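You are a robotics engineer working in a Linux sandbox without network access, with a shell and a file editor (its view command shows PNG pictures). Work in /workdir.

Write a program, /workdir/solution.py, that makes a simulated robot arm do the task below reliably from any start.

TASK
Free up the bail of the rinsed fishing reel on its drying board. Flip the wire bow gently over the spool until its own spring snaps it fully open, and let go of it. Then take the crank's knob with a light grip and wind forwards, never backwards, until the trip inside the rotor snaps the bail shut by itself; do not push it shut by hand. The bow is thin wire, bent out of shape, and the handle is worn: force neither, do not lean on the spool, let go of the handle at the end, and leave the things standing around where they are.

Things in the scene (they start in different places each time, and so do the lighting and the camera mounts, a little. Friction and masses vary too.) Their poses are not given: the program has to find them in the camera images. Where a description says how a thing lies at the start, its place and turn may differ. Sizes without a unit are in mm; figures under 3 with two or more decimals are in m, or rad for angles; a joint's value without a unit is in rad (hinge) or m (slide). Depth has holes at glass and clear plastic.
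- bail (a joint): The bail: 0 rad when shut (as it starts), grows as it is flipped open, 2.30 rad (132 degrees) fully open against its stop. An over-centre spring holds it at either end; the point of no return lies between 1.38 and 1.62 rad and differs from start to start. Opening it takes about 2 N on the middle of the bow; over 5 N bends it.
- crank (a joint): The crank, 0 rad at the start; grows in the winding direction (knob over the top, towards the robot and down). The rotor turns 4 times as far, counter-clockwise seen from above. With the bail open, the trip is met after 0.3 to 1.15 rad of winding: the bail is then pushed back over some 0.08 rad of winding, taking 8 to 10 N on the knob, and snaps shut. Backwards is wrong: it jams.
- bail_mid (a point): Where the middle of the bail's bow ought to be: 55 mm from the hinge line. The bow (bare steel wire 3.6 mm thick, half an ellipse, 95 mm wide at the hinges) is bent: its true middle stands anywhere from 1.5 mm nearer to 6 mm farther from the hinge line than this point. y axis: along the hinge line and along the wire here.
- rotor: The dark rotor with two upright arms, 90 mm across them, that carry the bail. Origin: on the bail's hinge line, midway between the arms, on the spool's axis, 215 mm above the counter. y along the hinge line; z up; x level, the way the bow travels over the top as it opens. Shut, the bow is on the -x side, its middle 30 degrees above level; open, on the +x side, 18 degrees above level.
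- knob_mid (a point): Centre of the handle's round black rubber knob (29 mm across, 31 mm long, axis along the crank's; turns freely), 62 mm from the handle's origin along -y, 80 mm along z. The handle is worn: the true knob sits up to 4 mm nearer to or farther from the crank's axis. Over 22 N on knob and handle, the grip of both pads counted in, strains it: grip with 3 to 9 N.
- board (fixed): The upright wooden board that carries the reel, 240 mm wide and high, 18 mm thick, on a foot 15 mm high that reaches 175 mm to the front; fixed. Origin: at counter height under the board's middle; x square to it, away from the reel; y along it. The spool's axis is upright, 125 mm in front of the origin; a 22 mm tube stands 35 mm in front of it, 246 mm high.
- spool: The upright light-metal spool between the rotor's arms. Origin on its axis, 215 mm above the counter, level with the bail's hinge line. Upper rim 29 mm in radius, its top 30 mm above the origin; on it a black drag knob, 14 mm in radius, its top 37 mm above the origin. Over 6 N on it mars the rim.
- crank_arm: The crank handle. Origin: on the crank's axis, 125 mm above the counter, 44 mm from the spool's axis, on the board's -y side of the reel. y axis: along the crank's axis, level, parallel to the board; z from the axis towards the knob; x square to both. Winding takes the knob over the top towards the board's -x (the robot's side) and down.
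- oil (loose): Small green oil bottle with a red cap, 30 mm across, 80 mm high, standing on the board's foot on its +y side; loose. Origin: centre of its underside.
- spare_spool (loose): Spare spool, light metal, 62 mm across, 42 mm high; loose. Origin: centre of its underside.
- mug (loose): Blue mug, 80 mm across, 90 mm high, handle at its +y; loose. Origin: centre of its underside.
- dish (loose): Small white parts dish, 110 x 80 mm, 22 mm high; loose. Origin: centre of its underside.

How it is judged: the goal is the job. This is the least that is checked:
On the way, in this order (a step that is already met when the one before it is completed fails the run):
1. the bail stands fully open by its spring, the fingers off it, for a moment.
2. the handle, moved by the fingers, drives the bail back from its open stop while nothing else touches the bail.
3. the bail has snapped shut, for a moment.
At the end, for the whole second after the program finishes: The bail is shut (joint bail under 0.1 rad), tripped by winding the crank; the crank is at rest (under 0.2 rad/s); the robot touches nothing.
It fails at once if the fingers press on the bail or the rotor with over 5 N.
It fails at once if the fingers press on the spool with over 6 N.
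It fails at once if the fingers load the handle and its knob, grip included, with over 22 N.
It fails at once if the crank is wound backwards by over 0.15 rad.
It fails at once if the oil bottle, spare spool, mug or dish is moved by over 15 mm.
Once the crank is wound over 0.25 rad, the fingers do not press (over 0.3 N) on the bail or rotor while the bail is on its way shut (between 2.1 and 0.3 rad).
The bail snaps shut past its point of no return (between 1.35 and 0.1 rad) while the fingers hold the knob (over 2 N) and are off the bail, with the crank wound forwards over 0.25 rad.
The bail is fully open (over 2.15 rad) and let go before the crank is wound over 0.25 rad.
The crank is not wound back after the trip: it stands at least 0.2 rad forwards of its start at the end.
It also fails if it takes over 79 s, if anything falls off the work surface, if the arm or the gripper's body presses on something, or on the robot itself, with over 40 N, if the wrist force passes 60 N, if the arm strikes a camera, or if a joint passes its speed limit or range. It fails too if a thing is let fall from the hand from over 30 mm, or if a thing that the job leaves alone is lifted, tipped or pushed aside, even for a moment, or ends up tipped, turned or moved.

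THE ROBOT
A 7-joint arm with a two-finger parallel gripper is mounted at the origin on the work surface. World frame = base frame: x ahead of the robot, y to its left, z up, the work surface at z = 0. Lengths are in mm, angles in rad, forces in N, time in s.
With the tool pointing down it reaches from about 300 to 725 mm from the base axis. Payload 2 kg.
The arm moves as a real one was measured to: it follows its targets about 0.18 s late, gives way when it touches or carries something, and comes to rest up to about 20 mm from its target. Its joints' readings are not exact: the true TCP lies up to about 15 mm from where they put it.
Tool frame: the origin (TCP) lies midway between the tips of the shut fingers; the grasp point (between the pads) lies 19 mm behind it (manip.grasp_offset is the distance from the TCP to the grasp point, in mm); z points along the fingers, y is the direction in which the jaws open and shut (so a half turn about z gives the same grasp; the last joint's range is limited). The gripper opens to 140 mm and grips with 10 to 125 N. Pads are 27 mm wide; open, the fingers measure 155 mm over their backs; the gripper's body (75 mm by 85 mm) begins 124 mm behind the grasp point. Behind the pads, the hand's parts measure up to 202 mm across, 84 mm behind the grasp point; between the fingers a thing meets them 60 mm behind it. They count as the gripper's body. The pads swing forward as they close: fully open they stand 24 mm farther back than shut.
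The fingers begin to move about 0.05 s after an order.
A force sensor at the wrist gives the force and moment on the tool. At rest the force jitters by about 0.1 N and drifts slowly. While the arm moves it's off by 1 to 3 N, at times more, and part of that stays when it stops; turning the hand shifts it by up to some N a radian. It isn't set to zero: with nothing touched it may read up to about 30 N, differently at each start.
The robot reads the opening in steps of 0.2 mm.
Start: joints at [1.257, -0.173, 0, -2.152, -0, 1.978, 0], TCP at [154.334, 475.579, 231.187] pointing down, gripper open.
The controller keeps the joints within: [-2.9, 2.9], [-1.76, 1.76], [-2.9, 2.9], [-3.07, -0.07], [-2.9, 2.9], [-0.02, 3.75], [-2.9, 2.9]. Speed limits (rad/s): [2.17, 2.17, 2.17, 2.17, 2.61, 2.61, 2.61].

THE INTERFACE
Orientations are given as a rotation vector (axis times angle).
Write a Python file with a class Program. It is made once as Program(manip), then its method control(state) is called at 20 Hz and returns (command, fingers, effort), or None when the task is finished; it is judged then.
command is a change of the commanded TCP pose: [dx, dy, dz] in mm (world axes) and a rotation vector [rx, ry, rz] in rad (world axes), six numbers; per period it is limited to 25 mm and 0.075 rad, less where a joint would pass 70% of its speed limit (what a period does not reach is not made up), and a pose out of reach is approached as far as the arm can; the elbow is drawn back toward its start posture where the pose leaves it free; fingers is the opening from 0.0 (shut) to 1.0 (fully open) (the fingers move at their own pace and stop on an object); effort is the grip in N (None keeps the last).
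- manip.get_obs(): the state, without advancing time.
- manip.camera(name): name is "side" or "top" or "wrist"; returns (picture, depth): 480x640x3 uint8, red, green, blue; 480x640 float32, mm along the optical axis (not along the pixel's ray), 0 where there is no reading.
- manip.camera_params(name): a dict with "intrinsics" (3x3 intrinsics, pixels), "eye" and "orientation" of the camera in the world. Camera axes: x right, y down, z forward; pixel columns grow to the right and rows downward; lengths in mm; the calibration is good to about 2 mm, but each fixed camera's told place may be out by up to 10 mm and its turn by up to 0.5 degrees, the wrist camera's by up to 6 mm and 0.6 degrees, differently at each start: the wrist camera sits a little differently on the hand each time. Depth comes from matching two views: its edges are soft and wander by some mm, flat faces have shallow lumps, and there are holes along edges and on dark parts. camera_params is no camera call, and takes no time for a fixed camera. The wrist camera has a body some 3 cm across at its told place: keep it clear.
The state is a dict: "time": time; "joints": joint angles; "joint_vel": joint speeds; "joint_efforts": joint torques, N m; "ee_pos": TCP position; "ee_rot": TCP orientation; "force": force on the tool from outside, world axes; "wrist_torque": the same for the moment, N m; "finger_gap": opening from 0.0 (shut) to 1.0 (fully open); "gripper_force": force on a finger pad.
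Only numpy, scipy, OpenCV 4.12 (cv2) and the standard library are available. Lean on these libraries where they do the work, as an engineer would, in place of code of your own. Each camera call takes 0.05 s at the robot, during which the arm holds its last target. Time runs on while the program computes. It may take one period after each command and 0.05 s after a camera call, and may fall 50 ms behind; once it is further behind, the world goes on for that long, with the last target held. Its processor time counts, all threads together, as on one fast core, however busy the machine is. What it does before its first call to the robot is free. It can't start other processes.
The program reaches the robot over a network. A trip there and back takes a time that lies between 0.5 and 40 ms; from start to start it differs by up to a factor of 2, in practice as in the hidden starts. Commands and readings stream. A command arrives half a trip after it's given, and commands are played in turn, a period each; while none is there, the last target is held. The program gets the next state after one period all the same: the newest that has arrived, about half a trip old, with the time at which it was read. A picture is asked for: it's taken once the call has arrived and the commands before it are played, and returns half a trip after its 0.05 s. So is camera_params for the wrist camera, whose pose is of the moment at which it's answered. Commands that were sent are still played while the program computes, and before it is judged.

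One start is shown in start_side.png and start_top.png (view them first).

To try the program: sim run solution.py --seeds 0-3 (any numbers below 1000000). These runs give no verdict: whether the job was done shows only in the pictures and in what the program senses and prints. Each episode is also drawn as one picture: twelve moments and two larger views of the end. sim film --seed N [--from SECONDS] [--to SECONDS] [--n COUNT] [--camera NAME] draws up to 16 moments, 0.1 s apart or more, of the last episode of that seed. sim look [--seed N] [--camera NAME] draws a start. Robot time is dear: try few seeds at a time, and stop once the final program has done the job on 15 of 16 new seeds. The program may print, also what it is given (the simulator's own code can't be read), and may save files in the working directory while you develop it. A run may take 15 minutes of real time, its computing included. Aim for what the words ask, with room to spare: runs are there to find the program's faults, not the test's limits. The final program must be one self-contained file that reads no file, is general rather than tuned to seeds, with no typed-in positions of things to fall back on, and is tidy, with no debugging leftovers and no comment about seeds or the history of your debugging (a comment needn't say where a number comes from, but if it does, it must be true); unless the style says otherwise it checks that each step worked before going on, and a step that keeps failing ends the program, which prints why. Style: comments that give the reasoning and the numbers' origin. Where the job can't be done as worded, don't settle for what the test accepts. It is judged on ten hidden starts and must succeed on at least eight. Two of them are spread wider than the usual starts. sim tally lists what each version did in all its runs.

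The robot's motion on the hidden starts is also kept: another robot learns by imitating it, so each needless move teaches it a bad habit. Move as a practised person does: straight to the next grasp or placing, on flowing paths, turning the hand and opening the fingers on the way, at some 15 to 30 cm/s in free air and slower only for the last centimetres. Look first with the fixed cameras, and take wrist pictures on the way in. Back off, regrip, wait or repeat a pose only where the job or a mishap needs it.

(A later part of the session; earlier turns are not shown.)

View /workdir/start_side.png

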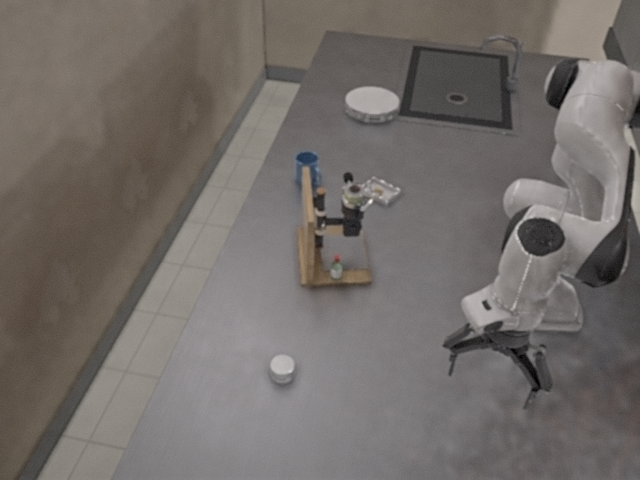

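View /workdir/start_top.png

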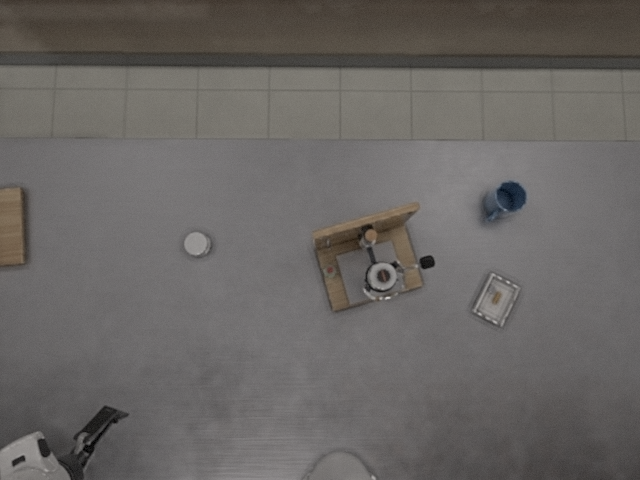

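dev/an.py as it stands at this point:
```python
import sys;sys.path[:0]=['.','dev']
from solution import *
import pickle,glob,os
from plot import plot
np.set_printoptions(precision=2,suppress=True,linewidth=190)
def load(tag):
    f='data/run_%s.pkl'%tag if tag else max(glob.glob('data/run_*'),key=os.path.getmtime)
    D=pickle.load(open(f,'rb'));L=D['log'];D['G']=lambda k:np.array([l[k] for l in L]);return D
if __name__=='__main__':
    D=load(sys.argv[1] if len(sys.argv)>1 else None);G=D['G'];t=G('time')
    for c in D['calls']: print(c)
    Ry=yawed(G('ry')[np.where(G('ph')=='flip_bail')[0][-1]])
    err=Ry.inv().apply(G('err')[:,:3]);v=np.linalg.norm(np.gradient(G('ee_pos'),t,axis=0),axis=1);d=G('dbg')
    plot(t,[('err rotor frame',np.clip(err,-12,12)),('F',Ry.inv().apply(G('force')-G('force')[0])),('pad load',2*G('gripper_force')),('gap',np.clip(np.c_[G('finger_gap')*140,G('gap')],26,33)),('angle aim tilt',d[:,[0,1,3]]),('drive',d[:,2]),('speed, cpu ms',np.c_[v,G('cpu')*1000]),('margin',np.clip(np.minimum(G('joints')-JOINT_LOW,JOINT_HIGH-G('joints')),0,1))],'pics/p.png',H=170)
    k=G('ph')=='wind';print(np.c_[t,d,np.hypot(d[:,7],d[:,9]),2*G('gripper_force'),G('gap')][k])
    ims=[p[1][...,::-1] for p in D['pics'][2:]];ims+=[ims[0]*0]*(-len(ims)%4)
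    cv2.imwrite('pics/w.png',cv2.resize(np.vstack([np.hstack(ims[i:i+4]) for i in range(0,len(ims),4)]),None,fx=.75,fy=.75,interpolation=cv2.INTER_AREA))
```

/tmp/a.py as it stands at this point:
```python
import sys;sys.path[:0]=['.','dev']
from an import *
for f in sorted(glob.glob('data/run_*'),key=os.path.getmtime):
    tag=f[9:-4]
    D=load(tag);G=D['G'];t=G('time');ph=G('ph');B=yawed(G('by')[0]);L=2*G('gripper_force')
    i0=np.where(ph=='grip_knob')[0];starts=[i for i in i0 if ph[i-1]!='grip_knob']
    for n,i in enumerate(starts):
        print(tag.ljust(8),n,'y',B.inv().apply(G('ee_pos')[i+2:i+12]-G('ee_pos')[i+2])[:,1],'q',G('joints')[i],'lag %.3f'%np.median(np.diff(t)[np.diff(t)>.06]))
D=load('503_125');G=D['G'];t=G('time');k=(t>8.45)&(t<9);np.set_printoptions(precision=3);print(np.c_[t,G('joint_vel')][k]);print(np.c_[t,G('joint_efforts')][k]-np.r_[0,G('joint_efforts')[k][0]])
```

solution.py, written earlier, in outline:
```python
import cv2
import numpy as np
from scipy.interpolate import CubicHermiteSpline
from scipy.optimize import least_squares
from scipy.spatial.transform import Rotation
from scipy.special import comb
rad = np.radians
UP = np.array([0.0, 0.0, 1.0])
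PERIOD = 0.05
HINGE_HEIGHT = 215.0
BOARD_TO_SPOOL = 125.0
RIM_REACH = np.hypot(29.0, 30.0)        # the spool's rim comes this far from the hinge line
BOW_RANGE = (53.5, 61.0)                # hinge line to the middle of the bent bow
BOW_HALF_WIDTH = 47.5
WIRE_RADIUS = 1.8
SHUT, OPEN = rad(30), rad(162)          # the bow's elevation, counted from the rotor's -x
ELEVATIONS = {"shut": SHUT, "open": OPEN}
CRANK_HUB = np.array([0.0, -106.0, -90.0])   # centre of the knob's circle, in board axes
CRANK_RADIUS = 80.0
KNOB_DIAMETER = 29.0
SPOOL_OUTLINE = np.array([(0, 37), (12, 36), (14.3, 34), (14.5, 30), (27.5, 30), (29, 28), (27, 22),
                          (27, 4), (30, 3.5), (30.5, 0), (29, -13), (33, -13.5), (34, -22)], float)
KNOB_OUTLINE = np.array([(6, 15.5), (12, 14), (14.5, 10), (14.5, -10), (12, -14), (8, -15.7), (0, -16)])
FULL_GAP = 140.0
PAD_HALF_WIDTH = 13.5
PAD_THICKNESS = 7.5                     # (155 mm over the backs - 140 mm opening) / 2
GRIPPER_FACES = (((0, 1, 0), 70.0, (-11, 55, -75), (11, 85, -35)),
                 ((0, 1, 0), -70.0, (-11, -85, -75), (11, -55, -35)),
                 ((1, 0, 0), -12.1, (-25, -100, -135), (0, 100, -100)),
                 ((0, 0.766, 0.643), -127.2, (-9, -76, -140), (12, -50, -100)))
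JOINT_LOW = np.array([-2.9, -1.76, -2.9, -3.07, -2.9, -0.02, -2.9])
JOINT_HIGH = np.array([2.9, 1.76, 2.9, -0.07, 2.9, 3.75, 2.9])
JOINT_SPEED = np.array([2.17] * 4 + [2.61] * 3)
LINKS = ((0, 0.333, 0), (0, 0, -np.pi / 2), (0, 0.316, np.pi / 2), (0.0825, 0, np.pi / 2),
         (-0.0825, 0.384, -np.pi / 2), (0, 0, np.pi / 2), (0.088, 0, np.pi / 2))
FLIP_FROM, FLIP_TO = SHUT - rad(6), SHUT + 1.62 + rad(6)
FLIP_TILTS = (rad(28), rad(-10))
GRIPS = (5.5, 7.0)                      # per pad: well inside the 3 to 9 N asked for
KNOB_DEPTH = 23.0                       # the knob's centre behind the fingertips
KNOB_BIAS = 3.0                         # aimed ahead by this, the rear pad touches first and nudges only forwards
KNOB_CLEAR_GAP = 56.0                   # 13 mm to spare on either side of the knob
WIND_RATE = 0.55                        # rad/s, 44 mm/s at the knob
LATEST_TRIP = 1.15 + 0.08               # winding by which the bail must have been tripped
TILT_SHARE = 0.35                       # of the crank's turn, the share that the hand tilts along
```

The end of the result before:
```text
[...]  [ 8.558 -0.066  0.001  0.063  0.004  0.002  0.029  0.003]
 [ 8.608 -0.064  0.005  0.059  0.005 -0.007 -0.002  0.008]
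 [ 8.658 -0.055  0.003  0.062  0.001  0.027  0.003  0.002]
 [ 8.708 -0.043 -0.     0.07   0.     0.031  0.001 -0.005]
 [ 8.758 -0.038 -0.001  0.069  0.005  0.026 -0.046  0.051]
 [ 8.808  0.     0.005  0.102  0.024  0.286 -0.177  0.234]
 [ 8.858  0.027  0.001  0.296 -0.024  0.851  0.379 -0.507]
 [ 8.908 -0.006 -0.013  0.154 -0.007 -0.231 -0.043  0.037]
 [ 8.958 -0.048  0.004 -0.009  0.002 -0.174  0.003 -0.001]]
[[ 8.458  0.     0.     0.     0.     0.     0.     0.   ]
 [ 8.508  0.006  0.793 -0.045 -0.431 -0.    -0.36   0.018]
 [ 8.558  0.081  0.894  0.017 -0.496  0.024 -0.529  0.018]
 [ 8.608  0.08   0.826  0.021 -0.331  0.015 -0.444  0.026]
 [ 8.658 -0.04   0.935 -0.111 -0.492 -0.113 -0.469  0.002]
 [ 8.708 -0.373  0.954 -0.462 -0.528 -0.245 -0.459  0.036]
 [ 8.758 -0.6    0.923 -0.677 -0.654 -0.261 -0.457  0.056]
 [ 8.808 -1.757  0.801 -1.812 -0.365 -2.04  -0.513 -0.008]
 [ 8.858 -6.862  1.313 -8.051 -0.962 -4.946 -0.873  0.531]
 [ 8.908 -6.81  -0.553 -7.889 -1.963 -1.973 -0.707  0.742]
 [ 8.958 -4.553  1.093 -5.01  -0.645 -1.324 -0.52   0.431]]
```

```bash
cd /workdir; cat > dev/grip.py <<'E'
import sys;sys.path[:0]=['/workdir','/workdir/dev']
import numpy as np,json
import solution as S
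from solution import *
VAR=json.load(open('/workdir/dev/var.json'))
class Program(S.Program):
    def go(s,p,Rm,T,hold=0.):
        p0,R0=s.reference
        yield from s.follow(lambda t:(p0+smoothstep(t/T)*(p-p0),turned(R0,Rm,smoothstep(t/T))),T+hold)
    def run(s):
        s.find_reel();yield s.reference
        s.gap=56.;H=hand(s.board_yaw,0);B=s.board
        yield from s.go(s.knob.seen*[.9,0,1]+[0,300,140],turned(s.reference[1],H,.5),1.6)
        yield from s.go(s.knob.seen+70*UP,H,1.8,.1)
        s.see_knob(s.look(),s.knob.seen);K0=s.knob.seen.copy();print('c0',np.degrees(crank_angle(s.crank)))
        yield from s.go(K0-15*UP,H,.7);n=0;res={}
        while s.state['time']<74:
            v=VAR[n%len(VAR)];n+=1;g=lambda k,d=0:v.get(k,d)
            s.see_knob(s.look(),K0);K=s.knob.seen
            H=yawed(s.board_yaw+rad(g('yaw')))*Rotation.from_euler('YX',[-rad(g('tilt')),rad(g('lean'))])*hand(0,0)
            s.gap=40.
            yield from s.go(K+H.apply([g('y'),-g('bias',3),g('depth',23)]),H,.5+abs(g('lean'))/30,.25)
            y=[];L=[];F=[];F0=s.state['force']
            for play in g('seq',(6.0,3.5,1.8,.6,-.3,-.9,-1.3,-1.3))+type(g('seq',()))([-1.3]*7):
                s.gap=29+play;yield s.reference
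                y.append(B.inv().apply(s.state['ee_pos'])[1]);L.append(s.pad_load());F.append(B.inv().apply(s.state['force']-F0)[1])
                if L[-1]>20:break
            res.setdefault(str(v),[]).append('%.1f/%.0f'%(abs(np.diff(y[3:])).max(),max(L)))
            s.gap=45.
            yield from s.go(K0+H.apply([0,0,21]),H,.15,.6 if max(L)>20 else 0)
            s.gap=35.;H=hand(s.board_yaw,0)
            yield from s.go(K0+H.apply([0,3.5,21]),H,.35+abs(g('lean'))/30,.15)
            s.gap=56.
            for _ in range(3): yield s.reference
        for k in res: print(k,res[k])
        print(B.inv().apply(s.knob.seen-K0))
E
echo '[{},{"lean":12},{"yaw":3},{"y":4},{"y":-4},{"bias":0},{"depth":16}]' > dev/var.json; sim run dev/grip.py --seeds 10
```

```text
seed 10: ran (77.43 s)
  peaks (forces smoothed over 0.04 s; joint_speed as a share of its limit): {'wrist_N': 26.74, 'joint_speed': 0.61}
  printed:
    c0 -11.447143479041467
    {} ['0.6/2', '0.1/10', '0.6/25', '0.1/6']
    {'lean': 12} ['2.8/36', '0.1/11', '0.5/10', '0.0/2']
    {'yaw': 3} ['0.1/14', '0.0/14', '0.0/13', '0.0/1']
    {'y': 4} ['0.2/10', '0.4/12', '3.2/46', '0.2/11']
    {'y': -4} ['2.3/25', '1.1/22', '0.1/12', '0.4/11']
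    {'bias': 0} ['0.0/5', '0.4/24', '0.1/10', '0.1/11']
    {'depth': 16} ['2.6/34', '0.1/9', '0.1/8']
    [-3.47141241  0.65973084  4.42011816]
seed 10 drawn, picture: /workdir/pics/film_28_10.png
1 run
```

```bash
cd /workdir; sim film --seed 10 --from 5.5 --to 25 --n 16 --camera wrist
```

```bash
cd /workdir; sim film --seed 8 --from 8.6 --to 8.9 --n 4 --camera wrist; ls -t pics | head -3
```

```text
picture: /workdir/pics/part_2_10.png
```

```text
picture: /workdir/pics/part_3_8.png
part_3_8.png
part_2_10.png
film_28_10.png
```

View /workdir/pics/part_2_10.png

View /workdir/pics/part_3_8.png

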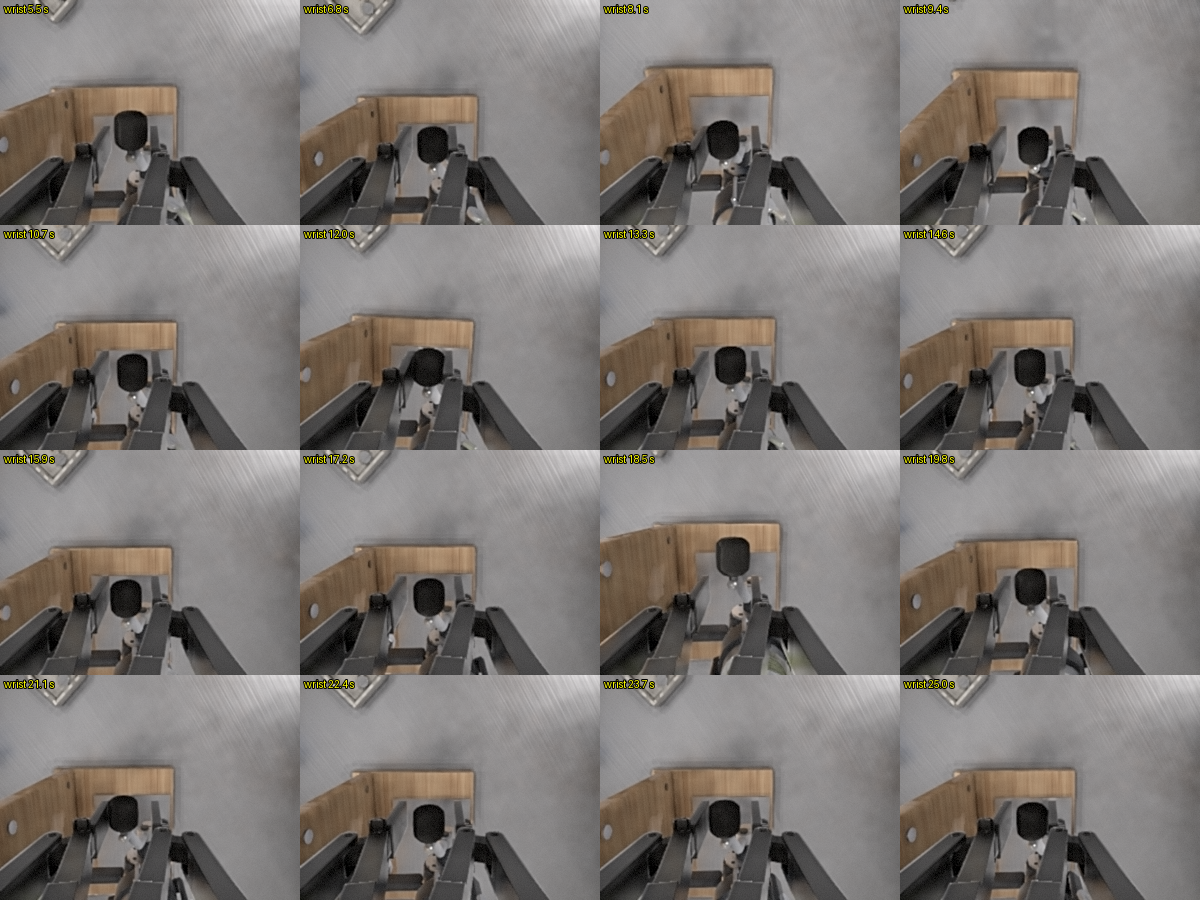

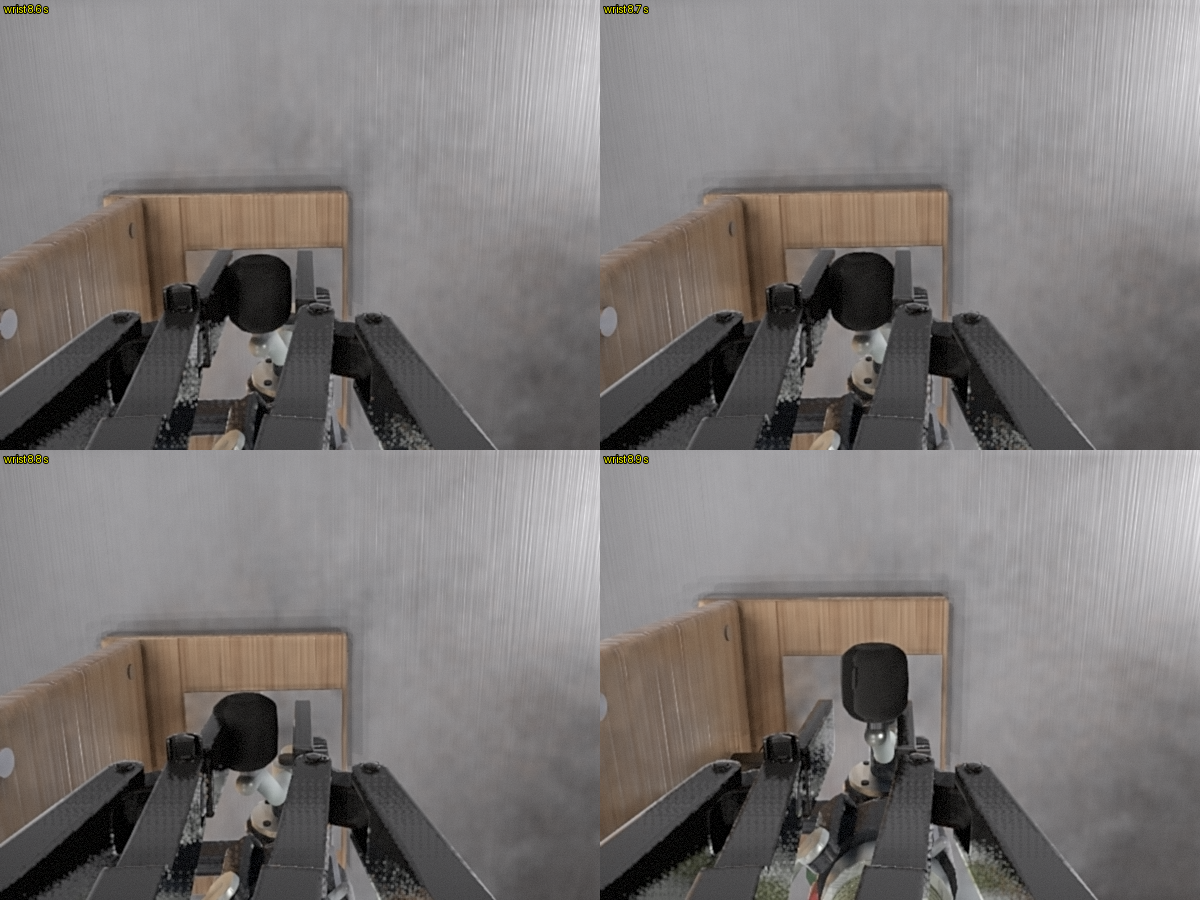

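```bash
cd /workdir; python3 - <<'E'
s=open('dev/grip.py').read()
s=s.replace("K=s.knob.seen\n","K=K0+B.apply(B.inv().apply(s.knob.seen-K0)*[1,0,0])\n").replace(".5+abs(g('lean'))/30,.25",".45+(abs(g('lean'))+abs(g('tilt')-last))/35,.25")
s=s.replace("n=0;res","n=0;last=0;res").replace("VAR[n%len(VAR)]","VAR[n//3%len(VAR)]").replace("s.gap=35.;H=hand(s.board_yaw,0)","s.gap=35.;last=g('tilt');H=hand(s.board_yaw,rad(last))")
s=s.replace("'%.1f/%.0f'%(abs(np.diff(y[3:])).max(),max(L))","'%.1f/%.0f/%.0f@%.0f'%(abs(np.diff(y[3:])).max(),max(L),L[-1],B.inv().apply(K-K0)[0])").replace("[-1.3]*7","[-1.3]*5").replace("<74","<T_END").replace("VAR=json","T_END=float(open('/workdir/dev/tend').read());VAR=json")
open('dev/grip.py','w').write(s)
E
echo 70 > dev/tend; echo '[{"tilt":-11},{},{"tilt":-19}]' > dev/var.json; sim run dev/grip.py --seeds 10
```

```text
seed 10: stopped at 13.22 s: the program stopped with an error, or used up its computing time (13.22 s)
  peaks (forces smoothed over 0.04 s; joint_speed as a share of its limit): {'wrist_N': 42.53, 'joint_speed': 0.67}
  printed:
    Traceback (most recent call last):
      File "/workdir/solution.py", line 467, in control
        self.reference = next(self.job)
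                         ~~~~^^^^^^^^^^
      File "/workdir/dev/grip.py", line 28, in run
        res.setdefault(str(v),[]).append('%.1f/%.0f/%.0f@%.0f'%(abs(np.diff(y[3:])).max(),max(L),L[-1],B.inv().apply(K-K0)[0]))
                                                                ~~~~~~~~~~~~~~~~~~~~~~~^^
    ValueError: zero-size array to reduction operation maximum which has no identity
    c0 -11.447143479041467
seed 10 drawn, picture: /workdir/pics/film_29_10.png
1 run
```

```bash
cd /workdir; sed -i 's/np.diff(y\[3:\])/np.diff(y[-1:]*2+y[:2:-1])/' dev/grip.py; sim run dev/grip.py --seeds 10
```

```text
seed 10: ran (71.98 s)
  peaks (forces smoothed over 0.04 s; joint_speed as a share of its limit): {'wrist_N': 45.83, 'joint_speed': 0.67}
  printed:
    c0 -11.447143479041467
    {'tilt': -11} ['0.1/11/11@4', '0.1/11/11@4', '6.9/39/39@-0', '0.0/0/0@-17', '0.2/0/0@-17', '0.2/0/0@-17', '0.1/0/0@-23', '0.2/0/0@-20', '0.2/0/0@-21']
    {} ['0.0/44/44@-18', '1.0/2/0@-30', '0.1/0/0@-23', '0.0/0/0@-20', '0.1/0/0@-20', '0.1/0/0@-22', '0.1/0/0@-26', '0.1/0/0@-22', '0.1/0/0@-22']
    {'tilt': -19} ['0.0/0/0@-23', '0.0/0/0@-21', '0.1/0/0@-24', '0.0/0/0@-22', '0.1/0/0@-28', '0.1/0/0@-17', '0.0/0/0@-22', '0.0/0/0@-22', '0.1/0/0@-25']
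    [-25.25522092 -26.06012911  13.48500553]
seed 10 drawn, picture: /workdir/pics/film_30_10.png
1 run
```

```bash
cd /workdir; cat > /tmp/a.py <<'E'
import sys;sys.path[:0]=['.','dev']
from an import *
np.set_printoptions(precision=1,floatmode='fixed',sign=' ');rows=[]
for f in sorted(glob.glob('data/run_*'),key=os.path.getmtime):
    tag=f[9:-4]
    D=load(tag);G=D['G'];t=G('time');ph=G('ph');B=yawed(G('by')[0]);L=2*G('gripper_force');c0=np.degrees(D['calls'][0][2][3])
    i0=np.where(ph=='grip_knob')[0];starts=[i for i in i0 if ph[i-1]!='grip_knob']
    for n,i in enumerate(starts):
        k=slice(i+3,i+13);F=B.inv().apply(G('force')[k]-G('force')[i-2:i+3].mean(0));P=B.inv().apply(G('ee_pos')[k]-G('ee_pos')[i+3])
        rows.append((c0+n*4,'%-8s %d c %5.1f'%(tag,n,c0),L[k],F[:,1],F[:,2],P[:,1],P[:,2]))
for r in sorted(rows,key=lambda r:r[0]): print(r[1],'L',r[2],'Fy',r[3],'\n'+' '*18,'y',r[5],'Fz',r[4])
E
python3 /tmp/a.py
```

```text
512_34   0 c -14.2 L [  0.9   2.6   2.0   1.4   2.7   9.0  10.1  10.4  10.6  10.7] Fy [-0.3 -0.1  0.4  0.9  1.1 -1.8 -0.2  1.4  0.8  0.3] 
                   y [ 0.0 -0.3 -0.3 -0.2  0.4  0.9  0.5  0.1  0.3  0.4] Fz [-0.2  0.2  0.3  0.7 -0.1  1.8 -0.4 -1.3  0.2 -0.2]
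544_-38  0 c -11.5 L [  1.8   2.5   2.3   2.3   3.5   9.7  10.2  10.4  10.5  10.6] Fy [-0.4 -0.4 -0.2  0.7  0.7 -1.5 -0.3  0.6  0.2 -0.4] 
                   y [ 0.0 -0.1 -0.1 -0.1  0.5  0.9  0.5  0.2  0.3  0.5] Fz [-0.3 -0.3 -0.0 -0.2  0.3  1.6 -1.0 -1.2 -0.1 -0.0]
487_-62  0 c -11.4 L [  0.2   2.1   2.1   1.5   2.9  10.0  40.2  42.5   0.0   0.0] Fy [-0.1  0.3  0.3  0.8  0.8  1.7  4.4 14.7  5.8  2.3] 
                   y [ 0.0 -0.3 -0.4 -0.3  0.4  1.2  4.2 17.8 26.5 25.4] Fz [-0.0 -0.2 -0.2  0.3  0.0  1.3 -1.8  7.3  1.4  0.1]
503_125  0 c  -7.7 L [  0.6   2.7   1.8   1.7   2.9   9.8  46.5  51.0   0.0   0.0] Fy [ 0.1 -0.2 -0.0  0.7  1.0  2.1 12.2 21.9  4.1  2.0] 
                   y [ 0.0 -0.1 -0.2 -0.0  0.9  1.8  4.8 20.3 28.6 26.9] Fz [ 0.7  0.2  0.4  0.5 -0.2  1.7  6.5 -1.0  1.7  0.2]
487_-62  1 c -11.4 L [  1.1   2.6   1.7   1.5   3.6   9.4  29.5  22.1   2.2   0.0] Fy [-0.1 -0.3  0.1  0.9  0.7  1.0  6.9 15.4  4.4  2.5] 
                   y [ 0.0 -0.1 -0.3 -0.4  0.1  0.8  3.4 15.6 24.2 24.0] Fz [-0.2  0.2  0.2  0.5  0.0 -0.6 -6.0  1.4  1.8  0.3]
556_147  0 c  -6.5 L [  2.4   2.1   2.0   1.8   2.7   8.9  10.1  10.4  10.6  10.6] Fy [-0.2 -0.8 -0.8  0.1  0.3 -0.0  0.0  0.3  0.4  0.3] 
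                   y [ 0.0  0.0  0.1  0.1  0.5  0.5  0.4  0.3  0.2  0.2] Fz [ 0.4  0.2  0.1 -0.0  0.3  1.0  1.1  1.1  1.2  0.7]
595_18   0 c  -4.9 L [  0.0   2.2   1.6   1.9   2.8   8.8  11.1  11.3  11.4  11.4] Fy [-0.2 -0.4  0.5  0.9  0.9  0.3  0.3  0.3  0.1 -0.1] 
                   y [ 0.0 -0.1 -0.4 -0.7 -0.6 -0.5 -0.4 -0.4 -0.4 -0.2] Fz [-0.0 -0.4  0.3 -0.1  0.2  0.9  0.9  1.0  0.9  0.7]
503_125  1 c  -7.7 L [  1.5   2.4   1.9   1.6   3.4   9.2  18.9  44.3  10.0   0.0] Fy [-0.5 -0.5 -0.2  0.3  0.7  0.2  3.6 15.3 11.4  3.8] 
                   y [ 0.0 -0.1 -0.2 -0.2  0.2  0.7  2.4 10.4 24.0 27.4] Fz [-0.8  0.3  0.2  0.2  0.1 -1.1  6.0  1.3  1.2  0.2]
487_-62  2 c -11.4 L [  1.0   2.6   1.7   1.6   3.6   9.3  10.4  10.6  10.8  10.8] Fy [-0.1 -0.6  0.0  0.8  0.7 -2.5 -0.8  0.2 -0.6 -0.8] 
                   y [ 0.0 -0.0 -0.2 -0.3 -0.1  0.1 -0.2 -0.4 -0.2 -0.2] Fz [-0.2  0.1  0.3  0.2  0.2  1.9 -0.3 -1.1  0.3 -0.1]
539_127  0 c  -2.8 L [  0.1   2.4   1.7   2.2   3.1   9.2  11.4  11.6  11.7  11.7] Fy [ 0.1  0.0  0.3  0.4  0.3 -0.0 -0.1  0.1 -0.4 -1.1] 
                   y [ 0.0 -0.3 -0.5 -0.5 -0.3 -0.2 -0.3 -0.3 -0.2  0.2] Fz [ 0.5 -0.4  0.0 -0.0  0.1  0.9  0.8  0.5  0.5  0.9]
582_71   0 c  -2.4 L [  2.2   2.1   1.8   1.8   4.2  10.1  11.2  11.3  11.3  11.2] Fy [-0.1  0.3  0.3  0.4  0.6 -0.8 -0.2 -0.0 -0.5 -0.5] 
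                   y [ 0.0 -0.1 -0.2 -0.2 -0.1  0.0 -0.1 -0.1  0.1  0.1] Fz [-0.4 -0.2  0.2  0.4  0.7  1.5  0.9  0.7  1.1  0.5]
489_63   0 c  -1.6 L [  0.6   2.3   2.2   2.2   5.3  10.9  11.4  11.4  11.5  11.5] Fy [ 0.4  0.1  0.1 -0.1 -0.1 -0.1 -0.1  0.0  0.1 -0.3] 
                   y [ 0.0 -0.1 -0.1 -0.0  0.1  0.1  0.1  0.2  0.1  0.2] Fz [ 0.6  0.1  0.2  0.3  0.6  0.7  0.4  0.2  0.1  1.0]
503_125  2 c  -7.7 L [  1.8   2.4   1.9   1.8   4.6  10.4  11.4  11.5  11.5  11.4] Fy [-0.1 -0.1  0.4  0.3  0.2  0.1  0.2  0.1 -0.0  0.5] 
                   y [ 0.0 -0.0 -0.1 -0.2 -0.2 -0.2 -0.2 -0.2 -0.2 -0.1] Fz [-0.5  0.4  0.3  0.3  1.0  0.8  0.9  0.8  0.9 -0.3]
582_71   1 c  -2.4 L [  0.0   1.7   2.1   1.8   2.9   9.0  10.2  10.5  10.6  10.7] Fy [ 0.1  0.2  0.4  0.3  0.4  0.5  0.5  0.6  0.3  0.1] 
                   y [ 0.0 -0.1 -0.2 -0.3 -0.3 -0.3 -0.3 -0.3 -0.2 -0.2] Fz [ 0.7  0.3  0.5  0.5  0.5  0.7  0.5  0.5  0.6  0.4]
560_52   0 c   6.4 L [  1.8   2.2   1.9   2.0   3.8   9.7  10.3  10.5  10.6  10.8] Fy [-0.2 -0.0 -0.3 -0.5 -0.4  0.1  0.3 -0.2  0.4  0.2] 
                   y [ 0.0 -0.1  0.0  0.1  0.1  0.0  0.0  0.1 -0.0 -0.2] Fz [ 0.4  0.4  0.2  0.4  0.4 -0.0  0.0  0.3  0.3  1.0]
553_98   0 c   7.3 L [  0.0   0.3   1.4   2.0   4.6  10.3  10.8  10.9  11.0  10.9] Fy [ 0.1 -0.1  0.6  0.5  0.7  0.5  0.2  0.4 -0.2 -0.6] 
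                   y [ 0.0 -0.1 -0.3 -0.5 -0.6 -0.5 -0.4 -0.4 -0.2  0.0] Fz [-0.2  0.4  0.5  0.0  0.4  0.8  0.9  0.6  1.0  0.6]
559_97   0 c   7.8 L [  1.2   2.2   1.7   1.9   3.4   9.3  10.5  10.7  10.8  10.9] Fy [-0.1  0.5  0.6  0.5  0.3  0.2  0.4  0.6  0.5 -0.1] 
                   y [ 0.0 -0.1 -0.3 -0.4 -0.3 -0.2 -0.3 -0.3 -0.3 -0.2] Fz [-0.4  0.7  0.9  0.6  0.8  1.3  0.7  0.6  0.3  1.0]
```

```bash
cd /workdir; cat > dev/grip2.py <<'E'
import sys;sys.path[:0]=['/workdir','/workdir/dev']
import numpy as np,json,pickle
import solution as S
from solution import *
VAR=json.load(open('/workdir/dev/var.json'))
class Program(S.Program):
    def go(s,p,Rm,T,hold=0.):
        p0,R0=s.reference
        yield from s.follow(lambda t:(p0+smoothstep(t/T)*(p-p0),turned(R0,Rm,smoothstep(t/T))),T+hold)
    def run(s):
        s.find_reel();yield s.reference
        s.gap=60.;H=hand(s.board_yaw,0);B=s.board
        yield from s.go(s.knob.seen*[.9,0,1]+[0,300,140],turned(s.reference[1],H,.5),1.4)
        yield from s.go(s.knob.seen+50*UP,H,1.6,.1)
        s.see_knob(s.look(),s.knob.seen);K=s.knob.seen.copy();print('c0',np.degrees(crank_angle(s.crank)));LOG=[];far=True
        for v in VAR:
            g=lambda k,d=0:v.get(k,d);out=[]
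            for tilt in np.linspace(*v['tilts']):
                if s.state['time']>76: break
                H=yawed(s.board_yaw+rad(g('yaw')))*Rotation.from_euler('YX',[-rad(tilt),rad(g('lean'))])*hand(0,0)
                yield from s.go(K+H.apply([g('y'),0,g('depth',23)]),H,.7 if far or not out else .1,.25 if far or not out else 0)
                w=29.3+20*abs(np.sin(rad(g('yaw'))))
                if far:
                    for s.gap in np.arange(58,w+2,-3.): yield s.reference
                s.gap=w+.8;held=0;R=[];F0=s.state['force'];far=False
                for i in range(30):
                    yield s.reference
                    L=s.pad_load();R.append((s.gap,s.state['finger_gap']*140,L,*B.inv().apply(s.state['force']-F0),B.inv().apply(s.state['ee_pos']-K)[1]))
                    if L>19 or abs(R[-1][-1]-R[0][-1])>3 or held>=5 or s.gap<27.3: break
                    if L>3 or held: held+=1
                    else: s.gap-=.3
                R=np.array(R);LOG.append((v,tilt,R));dy=abs(np.diff(R[-6:,-1])).max() if len(R)>1 else 9
                far=bool(R[:,2].max()>19 or dy>1.2 or R[-1,2]<5)
                out.append('%s%.1f/%.0f/%.0f'%('!' if far else '',dy,R[:,2].max(),R[-1,2]))
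                s.gap=60. if far else w+2
                for _ in range(3): yield s.reference
            print(v,' '.join(out))
        pickle.dump(LOG,open('/workdir/data/grip2.pkl','wb'))
E
echo '[{"tilts":[-8,8,17]},{"yaw":8,"tilts":[8,-8,17]},{"yaw":4,"tilts":[-8,8,17]}]' > dev/var.json; sim run dev/grip2.py --seeds 10
```

```text
seed 10: ran (64.91 s)
  peaks (forces smoothed over 0.04 s; joint_speed as a share of its limit): {'wrist_N': 3.12, 'joint_speed': 0.29}
  printed:
    c0 -11.447143479041467
    {'tilts': [-8, 8, 17]} 0.1/7/7 0.1/7/7 0.1/7/7 0.1/7/7 0.0/7/7 0.0/7/7 0.1/7/7 0.0/7/7 0.0/7/7 0.0/7/7 0.0/11/11 0.0/11/11 0.0/11/11 0.0/11/11 0.0/11/11 0.0/11/11 0.0/11/11
    {'yaw': 8, 'tilts': [8, -8, 17]} 0.0/10/10 0.0/10/10 0.0/10/10 0.0/9/9 0.0/9/9 0.0/9/9 0.0/8/8 0.0/8/8 0.0/8/8 0.0/8/8 0.0/8/8 0.0/8/8 0.0/8/8 0.0/9/9 0.0/9/9 0.0/9/9 0.0/9/9
    {'yaw': 4, 'tilts': [-8, 8, 17]} 0.0/8/8 0.0/11/11 0.0/8/8 0.0/8/8 0.0/11/11 0.0/11/11 0.0/11/11 0.0/11/11 0.0/11/11 0.0/11/11 0.0/11/11 0.0/11/11 0.0/10/10 0.0/10/10 0.0/10/10 0.0/10/10 0.0/10/10
seed 10 drawn, picture: /workdir/pics/film_31_10.png
1 run
```

```bash
cd /workdir; cat > /tmp/a.py <<'E'
import pickle,numpy as np
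np.set_printoptions(precision=2,suppress=True,linewidth=170)
L=pickle.load(open('data/grip2.pkl','rb'))
for i in(0,5,12,20,28,40): print(L[i][0],L[i][1]);print(L[i][2].T[:6])
E
python3 /tmp/a.py
```

```text
{'tilts': [-8, 8, 17]} -8.0
[[30.1  29.8  29.5  29.2  28.9  28.6  28.3  28.   28.   28.   28.   28.   28.  ]
 [35.18 31.93 29.91 29.6  29.29 28.98 28.67 28.52 28.21 28.05 28.05 28.05 28.05]
 [ 2.5   2.65  0.77  0.85  1.18  1.51  1.66  3.2   6.34  7.05  7.06  7.05  7.05]
 [-2.12 -2.2  -0.84 -1.17 -1.16 -1.69 -1.57 -1.22 -0.8  -0.4  -0.43 -0.29 -0.11]
 [-0.15 -0.09  0.27 -0.22 -0.14 -0.41 -0.37 -0.49 -0.21 -0.06 -0.11 -0.29 -0.16]
 [ 0.38  0.24 -0.42 -0.28 -0.28 -0.33 -0.1  -0.14 -0.42 -0.86 -0.94 -1.25 -1.21]]
{'tilts': [-8, 8, 17]} -3.0
[[30.1  29.8  29.5  29.2  28.9  28.6  28.3  28.   28.   28.   28.   28.   28.  ]
 [31.31 30.53 29.91 29.6  29.29 28.98 28.67 28.52 28.21 28.21 28.21 28.21 28.21]
 [ 0.    1.79  0.66  0.27  0.62  0.86  1.43  3.3   6.51  7.25  7.26  7.26  7.26]
 [ 0.73 -0.2  -2.26  0.15  0.09 -1.36 -1.32 -1.4  -1.63 -1.51 -1.56 -1.6  -1.61]
 [ 0.04 -0.34 -0.43  0.32  0.45  0.02  0.13  0.02 -0.34 -0.04  0.07  0.09  0.17]
 [ 0.13  0.93  0.46  0.47  0.92  0.53  0.7   1.14  1.16  1.13  0.89  1.01  1.07]]
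{'tilts': [-8, 8, 17]} 4.0
[[30.1  29.8  29.5  29.2  28.9  28.6  28.3  28.   27.7  27.7  27.7  27.7  27.7  27.7 ]
 [31.31 30.53 29.91 29.6  29.29 28.98 28.67 28.36 28.21 27.9  27.9  27.9  27.9  27.9 ]
 [ 0.    0.44  0.    0.    0.11  0.36  0.83  2.78  5.96 10.06 10.88 10.89 10.89 10.88]
 [-0.43 -1.99 -1.28 -1.57 -0.68 -1.05 -1.68 -1.72 -1.79 -1.77 -1.91 -1.89 -1.81 -1.8 ]
 [ 0.07 -0.05 -0.03 -0.16  0.11  0.13  0.13  0.17 -0.03 -0.15 -0.09 -0.07  0.03 -0.21]
 [-0.03 -0.2  -0.29 -0.39 -0.08 -0.07 -0.17  0.06  0.21  0.24  0.34  0.4   0.4   0.32]]
{'yaw': 8, 'tilts': [8, -8, 17]} 5.0
[[32.88 32.58 32.28 31.98 31.68 31.38 31.08 30.78 30.48 30.18 29.88 29.58 29.28 28.98 28.68 28.68 28.68 28.68 28.68 28.68]
 [34.1  33.32 32.7  32.39 32.09 31.77 31.46 31.15 30.84 30.53 30.22 29.91 29.76 29.45 29.14 28.83 28.83 28.83 28.83 28.83]
 [ 0.    0.    0.    0.    0.    0.    0.    0.    0.    0.    0.08  0.32  0.6   1.76  4.36  7.96  8.75  8.76  8.75  8.76]
 [-0.61 -0.06  1.23  0.36 -0.23 -0.36  0.18 -0.07 -0.11  0.03  0.01 -0.35 -0.61 -0.81 -0.7  -0.56 -0.53 -0.62 -0.57 -0.56]
 [ 0.13  0.1   0.11  0.26  0.02  0.08 -0.   -0.    0.03  0.05  0.16  0.34  0.16  0.04  0.14 -0.    0.22  0.35  0.35  0.25]
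 [-0.06 -0.39 -0.1  -0.06 -0.03 -0.3  -0.43 -0.16 -0.26 -0.31  0.01 -0.05 -0.21 -0.17 -0.19  0.05 -0.02 -0.1  -0.12 -0.15]]
{'yaw': 8, 'tilts': [8, -8, 17]} -3.0
[[32.88 32.58 32.28 31.98 31.68 31.38 31.08 30.78 30.48 30.18 29.88 29.58 29.28 28.98 28.68 28.68 28.68 28.68 28.68 28.68]
 [34.1  33.32 32.7  32.39 32.09 31.77 31.46 31.15 30.84 30.53 30.22 29.91 29.6  29.45 29.14 28.83 28.83 28.83 28.83 28.83]
 [ 0.    0.    0.    0.    0.    0.    0.    0.    0.    0.    0.    0.    0.22  1.51  4.    7.44  8.2   8.21  8.21  8.21]
 [-0.62 -0.28  0.84  0.19  0.18  0.01  0.41  0.04 -0.01  0.05  0.07 -0.04  0.09  0.15  0.37  0.44  0.48  0.41  0.57  0.5 ]
 [-0.19 -0.17  0.47  0.26  0.28  0.11  0.2   0.01  0.18  0.06  0.24  0.11  0.22  0.14  0.09  0.13  0.36  0.3   0.28  0.23]
 [ 0.17  0.09  0.12  0.27  0.45 -0.27  0.04  0.2   0.09  0.    0.29  0.25  0.32  0.32  0.3   0.31  0.19  0.41  0.23  0.23]]
{'yaw': 4, 'tilts': [-8, 8, 17]} -2.0
[[31.5  31.2  30.9  30.6  30.3  30.   29.7  29.4  29.1  28.8  28.5  28.2  27.9  27.9  27.9  27.9  27.9  27.9 ]
 [32.7  31.93 31.31 31.   30.69 30.38 30.07 29.76 29.45 29.14 28.83 28.67 28.36 28.21 28.05 28.05 28.05 28.05]
 [ 0.    0.    0.    0.    0.    0.    0.    0.    0.    0.    0.08  1.87  5.53 10.02 10.94 10.95 10.95 10.95]
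 [ 0.75  0.36 -0.86 -0.4  -0.46  0.2  -0.14 -0.22 -0.07 -0.06 -0.09  0.03  0.23  0.44  0.29  0.39  0.25  0.5 ]
 [ 0.15 -0.4  -0.32 -0.26 -0.61 -0.09 -0.19 -0.54 -0.24 -0.38 -0.49 -0.22 -0.35 -0.58 -0.38 -0.4  -0.48 -0.59]
 [-0.22 -0.04  0.35  0.02 -0.31  0.3  -0.07 -0.05  0.33  0.24 -0.05  0.36  0.55  0.42  0.63  0.58  0.61  0.63]]
```

```bash
cd /workdir; python3 - <<'E'
s=open('dev/grip2.py').read()
s=s.replace("for tilt in np.linspace(*v['tilts']):","for n,tilt in enumerate(np.linspace(*v['tilts'])):\n                b=g('bias')*(n%2==0)")
s=s.replace("H.apply([g('y'),0,g('depth',23)]),H,.7 if far or not out else .1,.25 if far or not out else 0","H.apply([g('y'),-b,g('depth',23)]),H,.7 if far else .25,.25 if far else .2")
a=s.index("                w=29.3");b=s.index("                R=np.array(R)")
s=s[:a]+'''                R=[];F0=s.state['force']
                seq=(list(np.arange(56,39,-3.)) if far else [])+list(29+np.array(v['seq']+v['seq'][-1:]*5))
                for s.gap in seq:
                    yield s.reference
                    L=s.pad_load();R.append((s.gap,s.state['finger_gap']*140,L,*B.inv().apply(s.state['force']-F0),B.inv().apply(s.state['ee_pos']-K)[1]))
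                    if L>19 or abs(R[-1][-1]-R[0][-1])>3: break
'''+s[b:]
s=s.replace("R[-6:,-1]","R[-8:,-1]").replace("else w+2","else 38.").replace("range(3): yield","range(2): yield")
open('dev/grip2.py','w').write(s)
import json
fast=[6,3.5,1.8,.6,-.3,-.9,-1.3];slow=[6,4,2.5,1.5,.8,.4,.1,-.15,-.4,-.65,-.9,-1.1,-1.3]
json.dump([dict(tilts=[0,0,12],bias=3,seq=fast),dict(tilts=[0,0,14],bias=3,seq=slow),dict(tilts=[0,0,10],bias=0,seq=fast)],open('dev/var.json','w'))
E
sim run dev/grip2.py --seeds 10
```

```text
seed 10: ran (52.91 s)
  peaks (forces smoothed over 0.04 s; joint_speed as a share of its limit): {'wrist_N': 15.69, 'joint_speed': 0.45}
  printed:
    c0 -11.447143479041467
    {'tilts': [0, 0, 12], 'bias': 3, 'seq': [6, 3.5, 1.8, 0.6, -0.3, -0.9, -1.3]} 0.2/10/10 0.2/11/11 0.1/11/11 0.0/11/11 0.2/11/11 0.1/11/11 0.2/11/11 0.1/11/11 !1.6/22/22 0.0/12/12 0.0/11/11 0.1/12/12
    {'tilts': [0, 0, 14], 'bias': 3, 'seq': [6, 4, 2.5, 1.5, 0.8, 0.4, 0.1, -0.15, -0.4, -0.65, -0.9, -1.1, -1.3]} 0.0/11/11 0.0/12/12 0.0/11/11 0.0/11/11 0.0/11/11 0.0/11/11 0.0/11/11 0.0/11/11 0.0/10/10 0.0/11/11 0.0/10/10 0.0/10/10 0.0/10/10 0.0/10/10
    {'tilts': [0, 0, 10], 'bias': 0, 'seq': [6, 3.5, 1.8, 0.6, -0.3, -0.9, -1.3]} 0.0/10/10 0.1/10/10 0.0/10/10 0.0/10/10 0.0/10/10 0.0/10/10 0.0/10/10 0.0/10/10 0.0/10/10 0.0/10/10
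seed 10 drawn, picture: /workdir/pics/film_32_10.png
1 run
```

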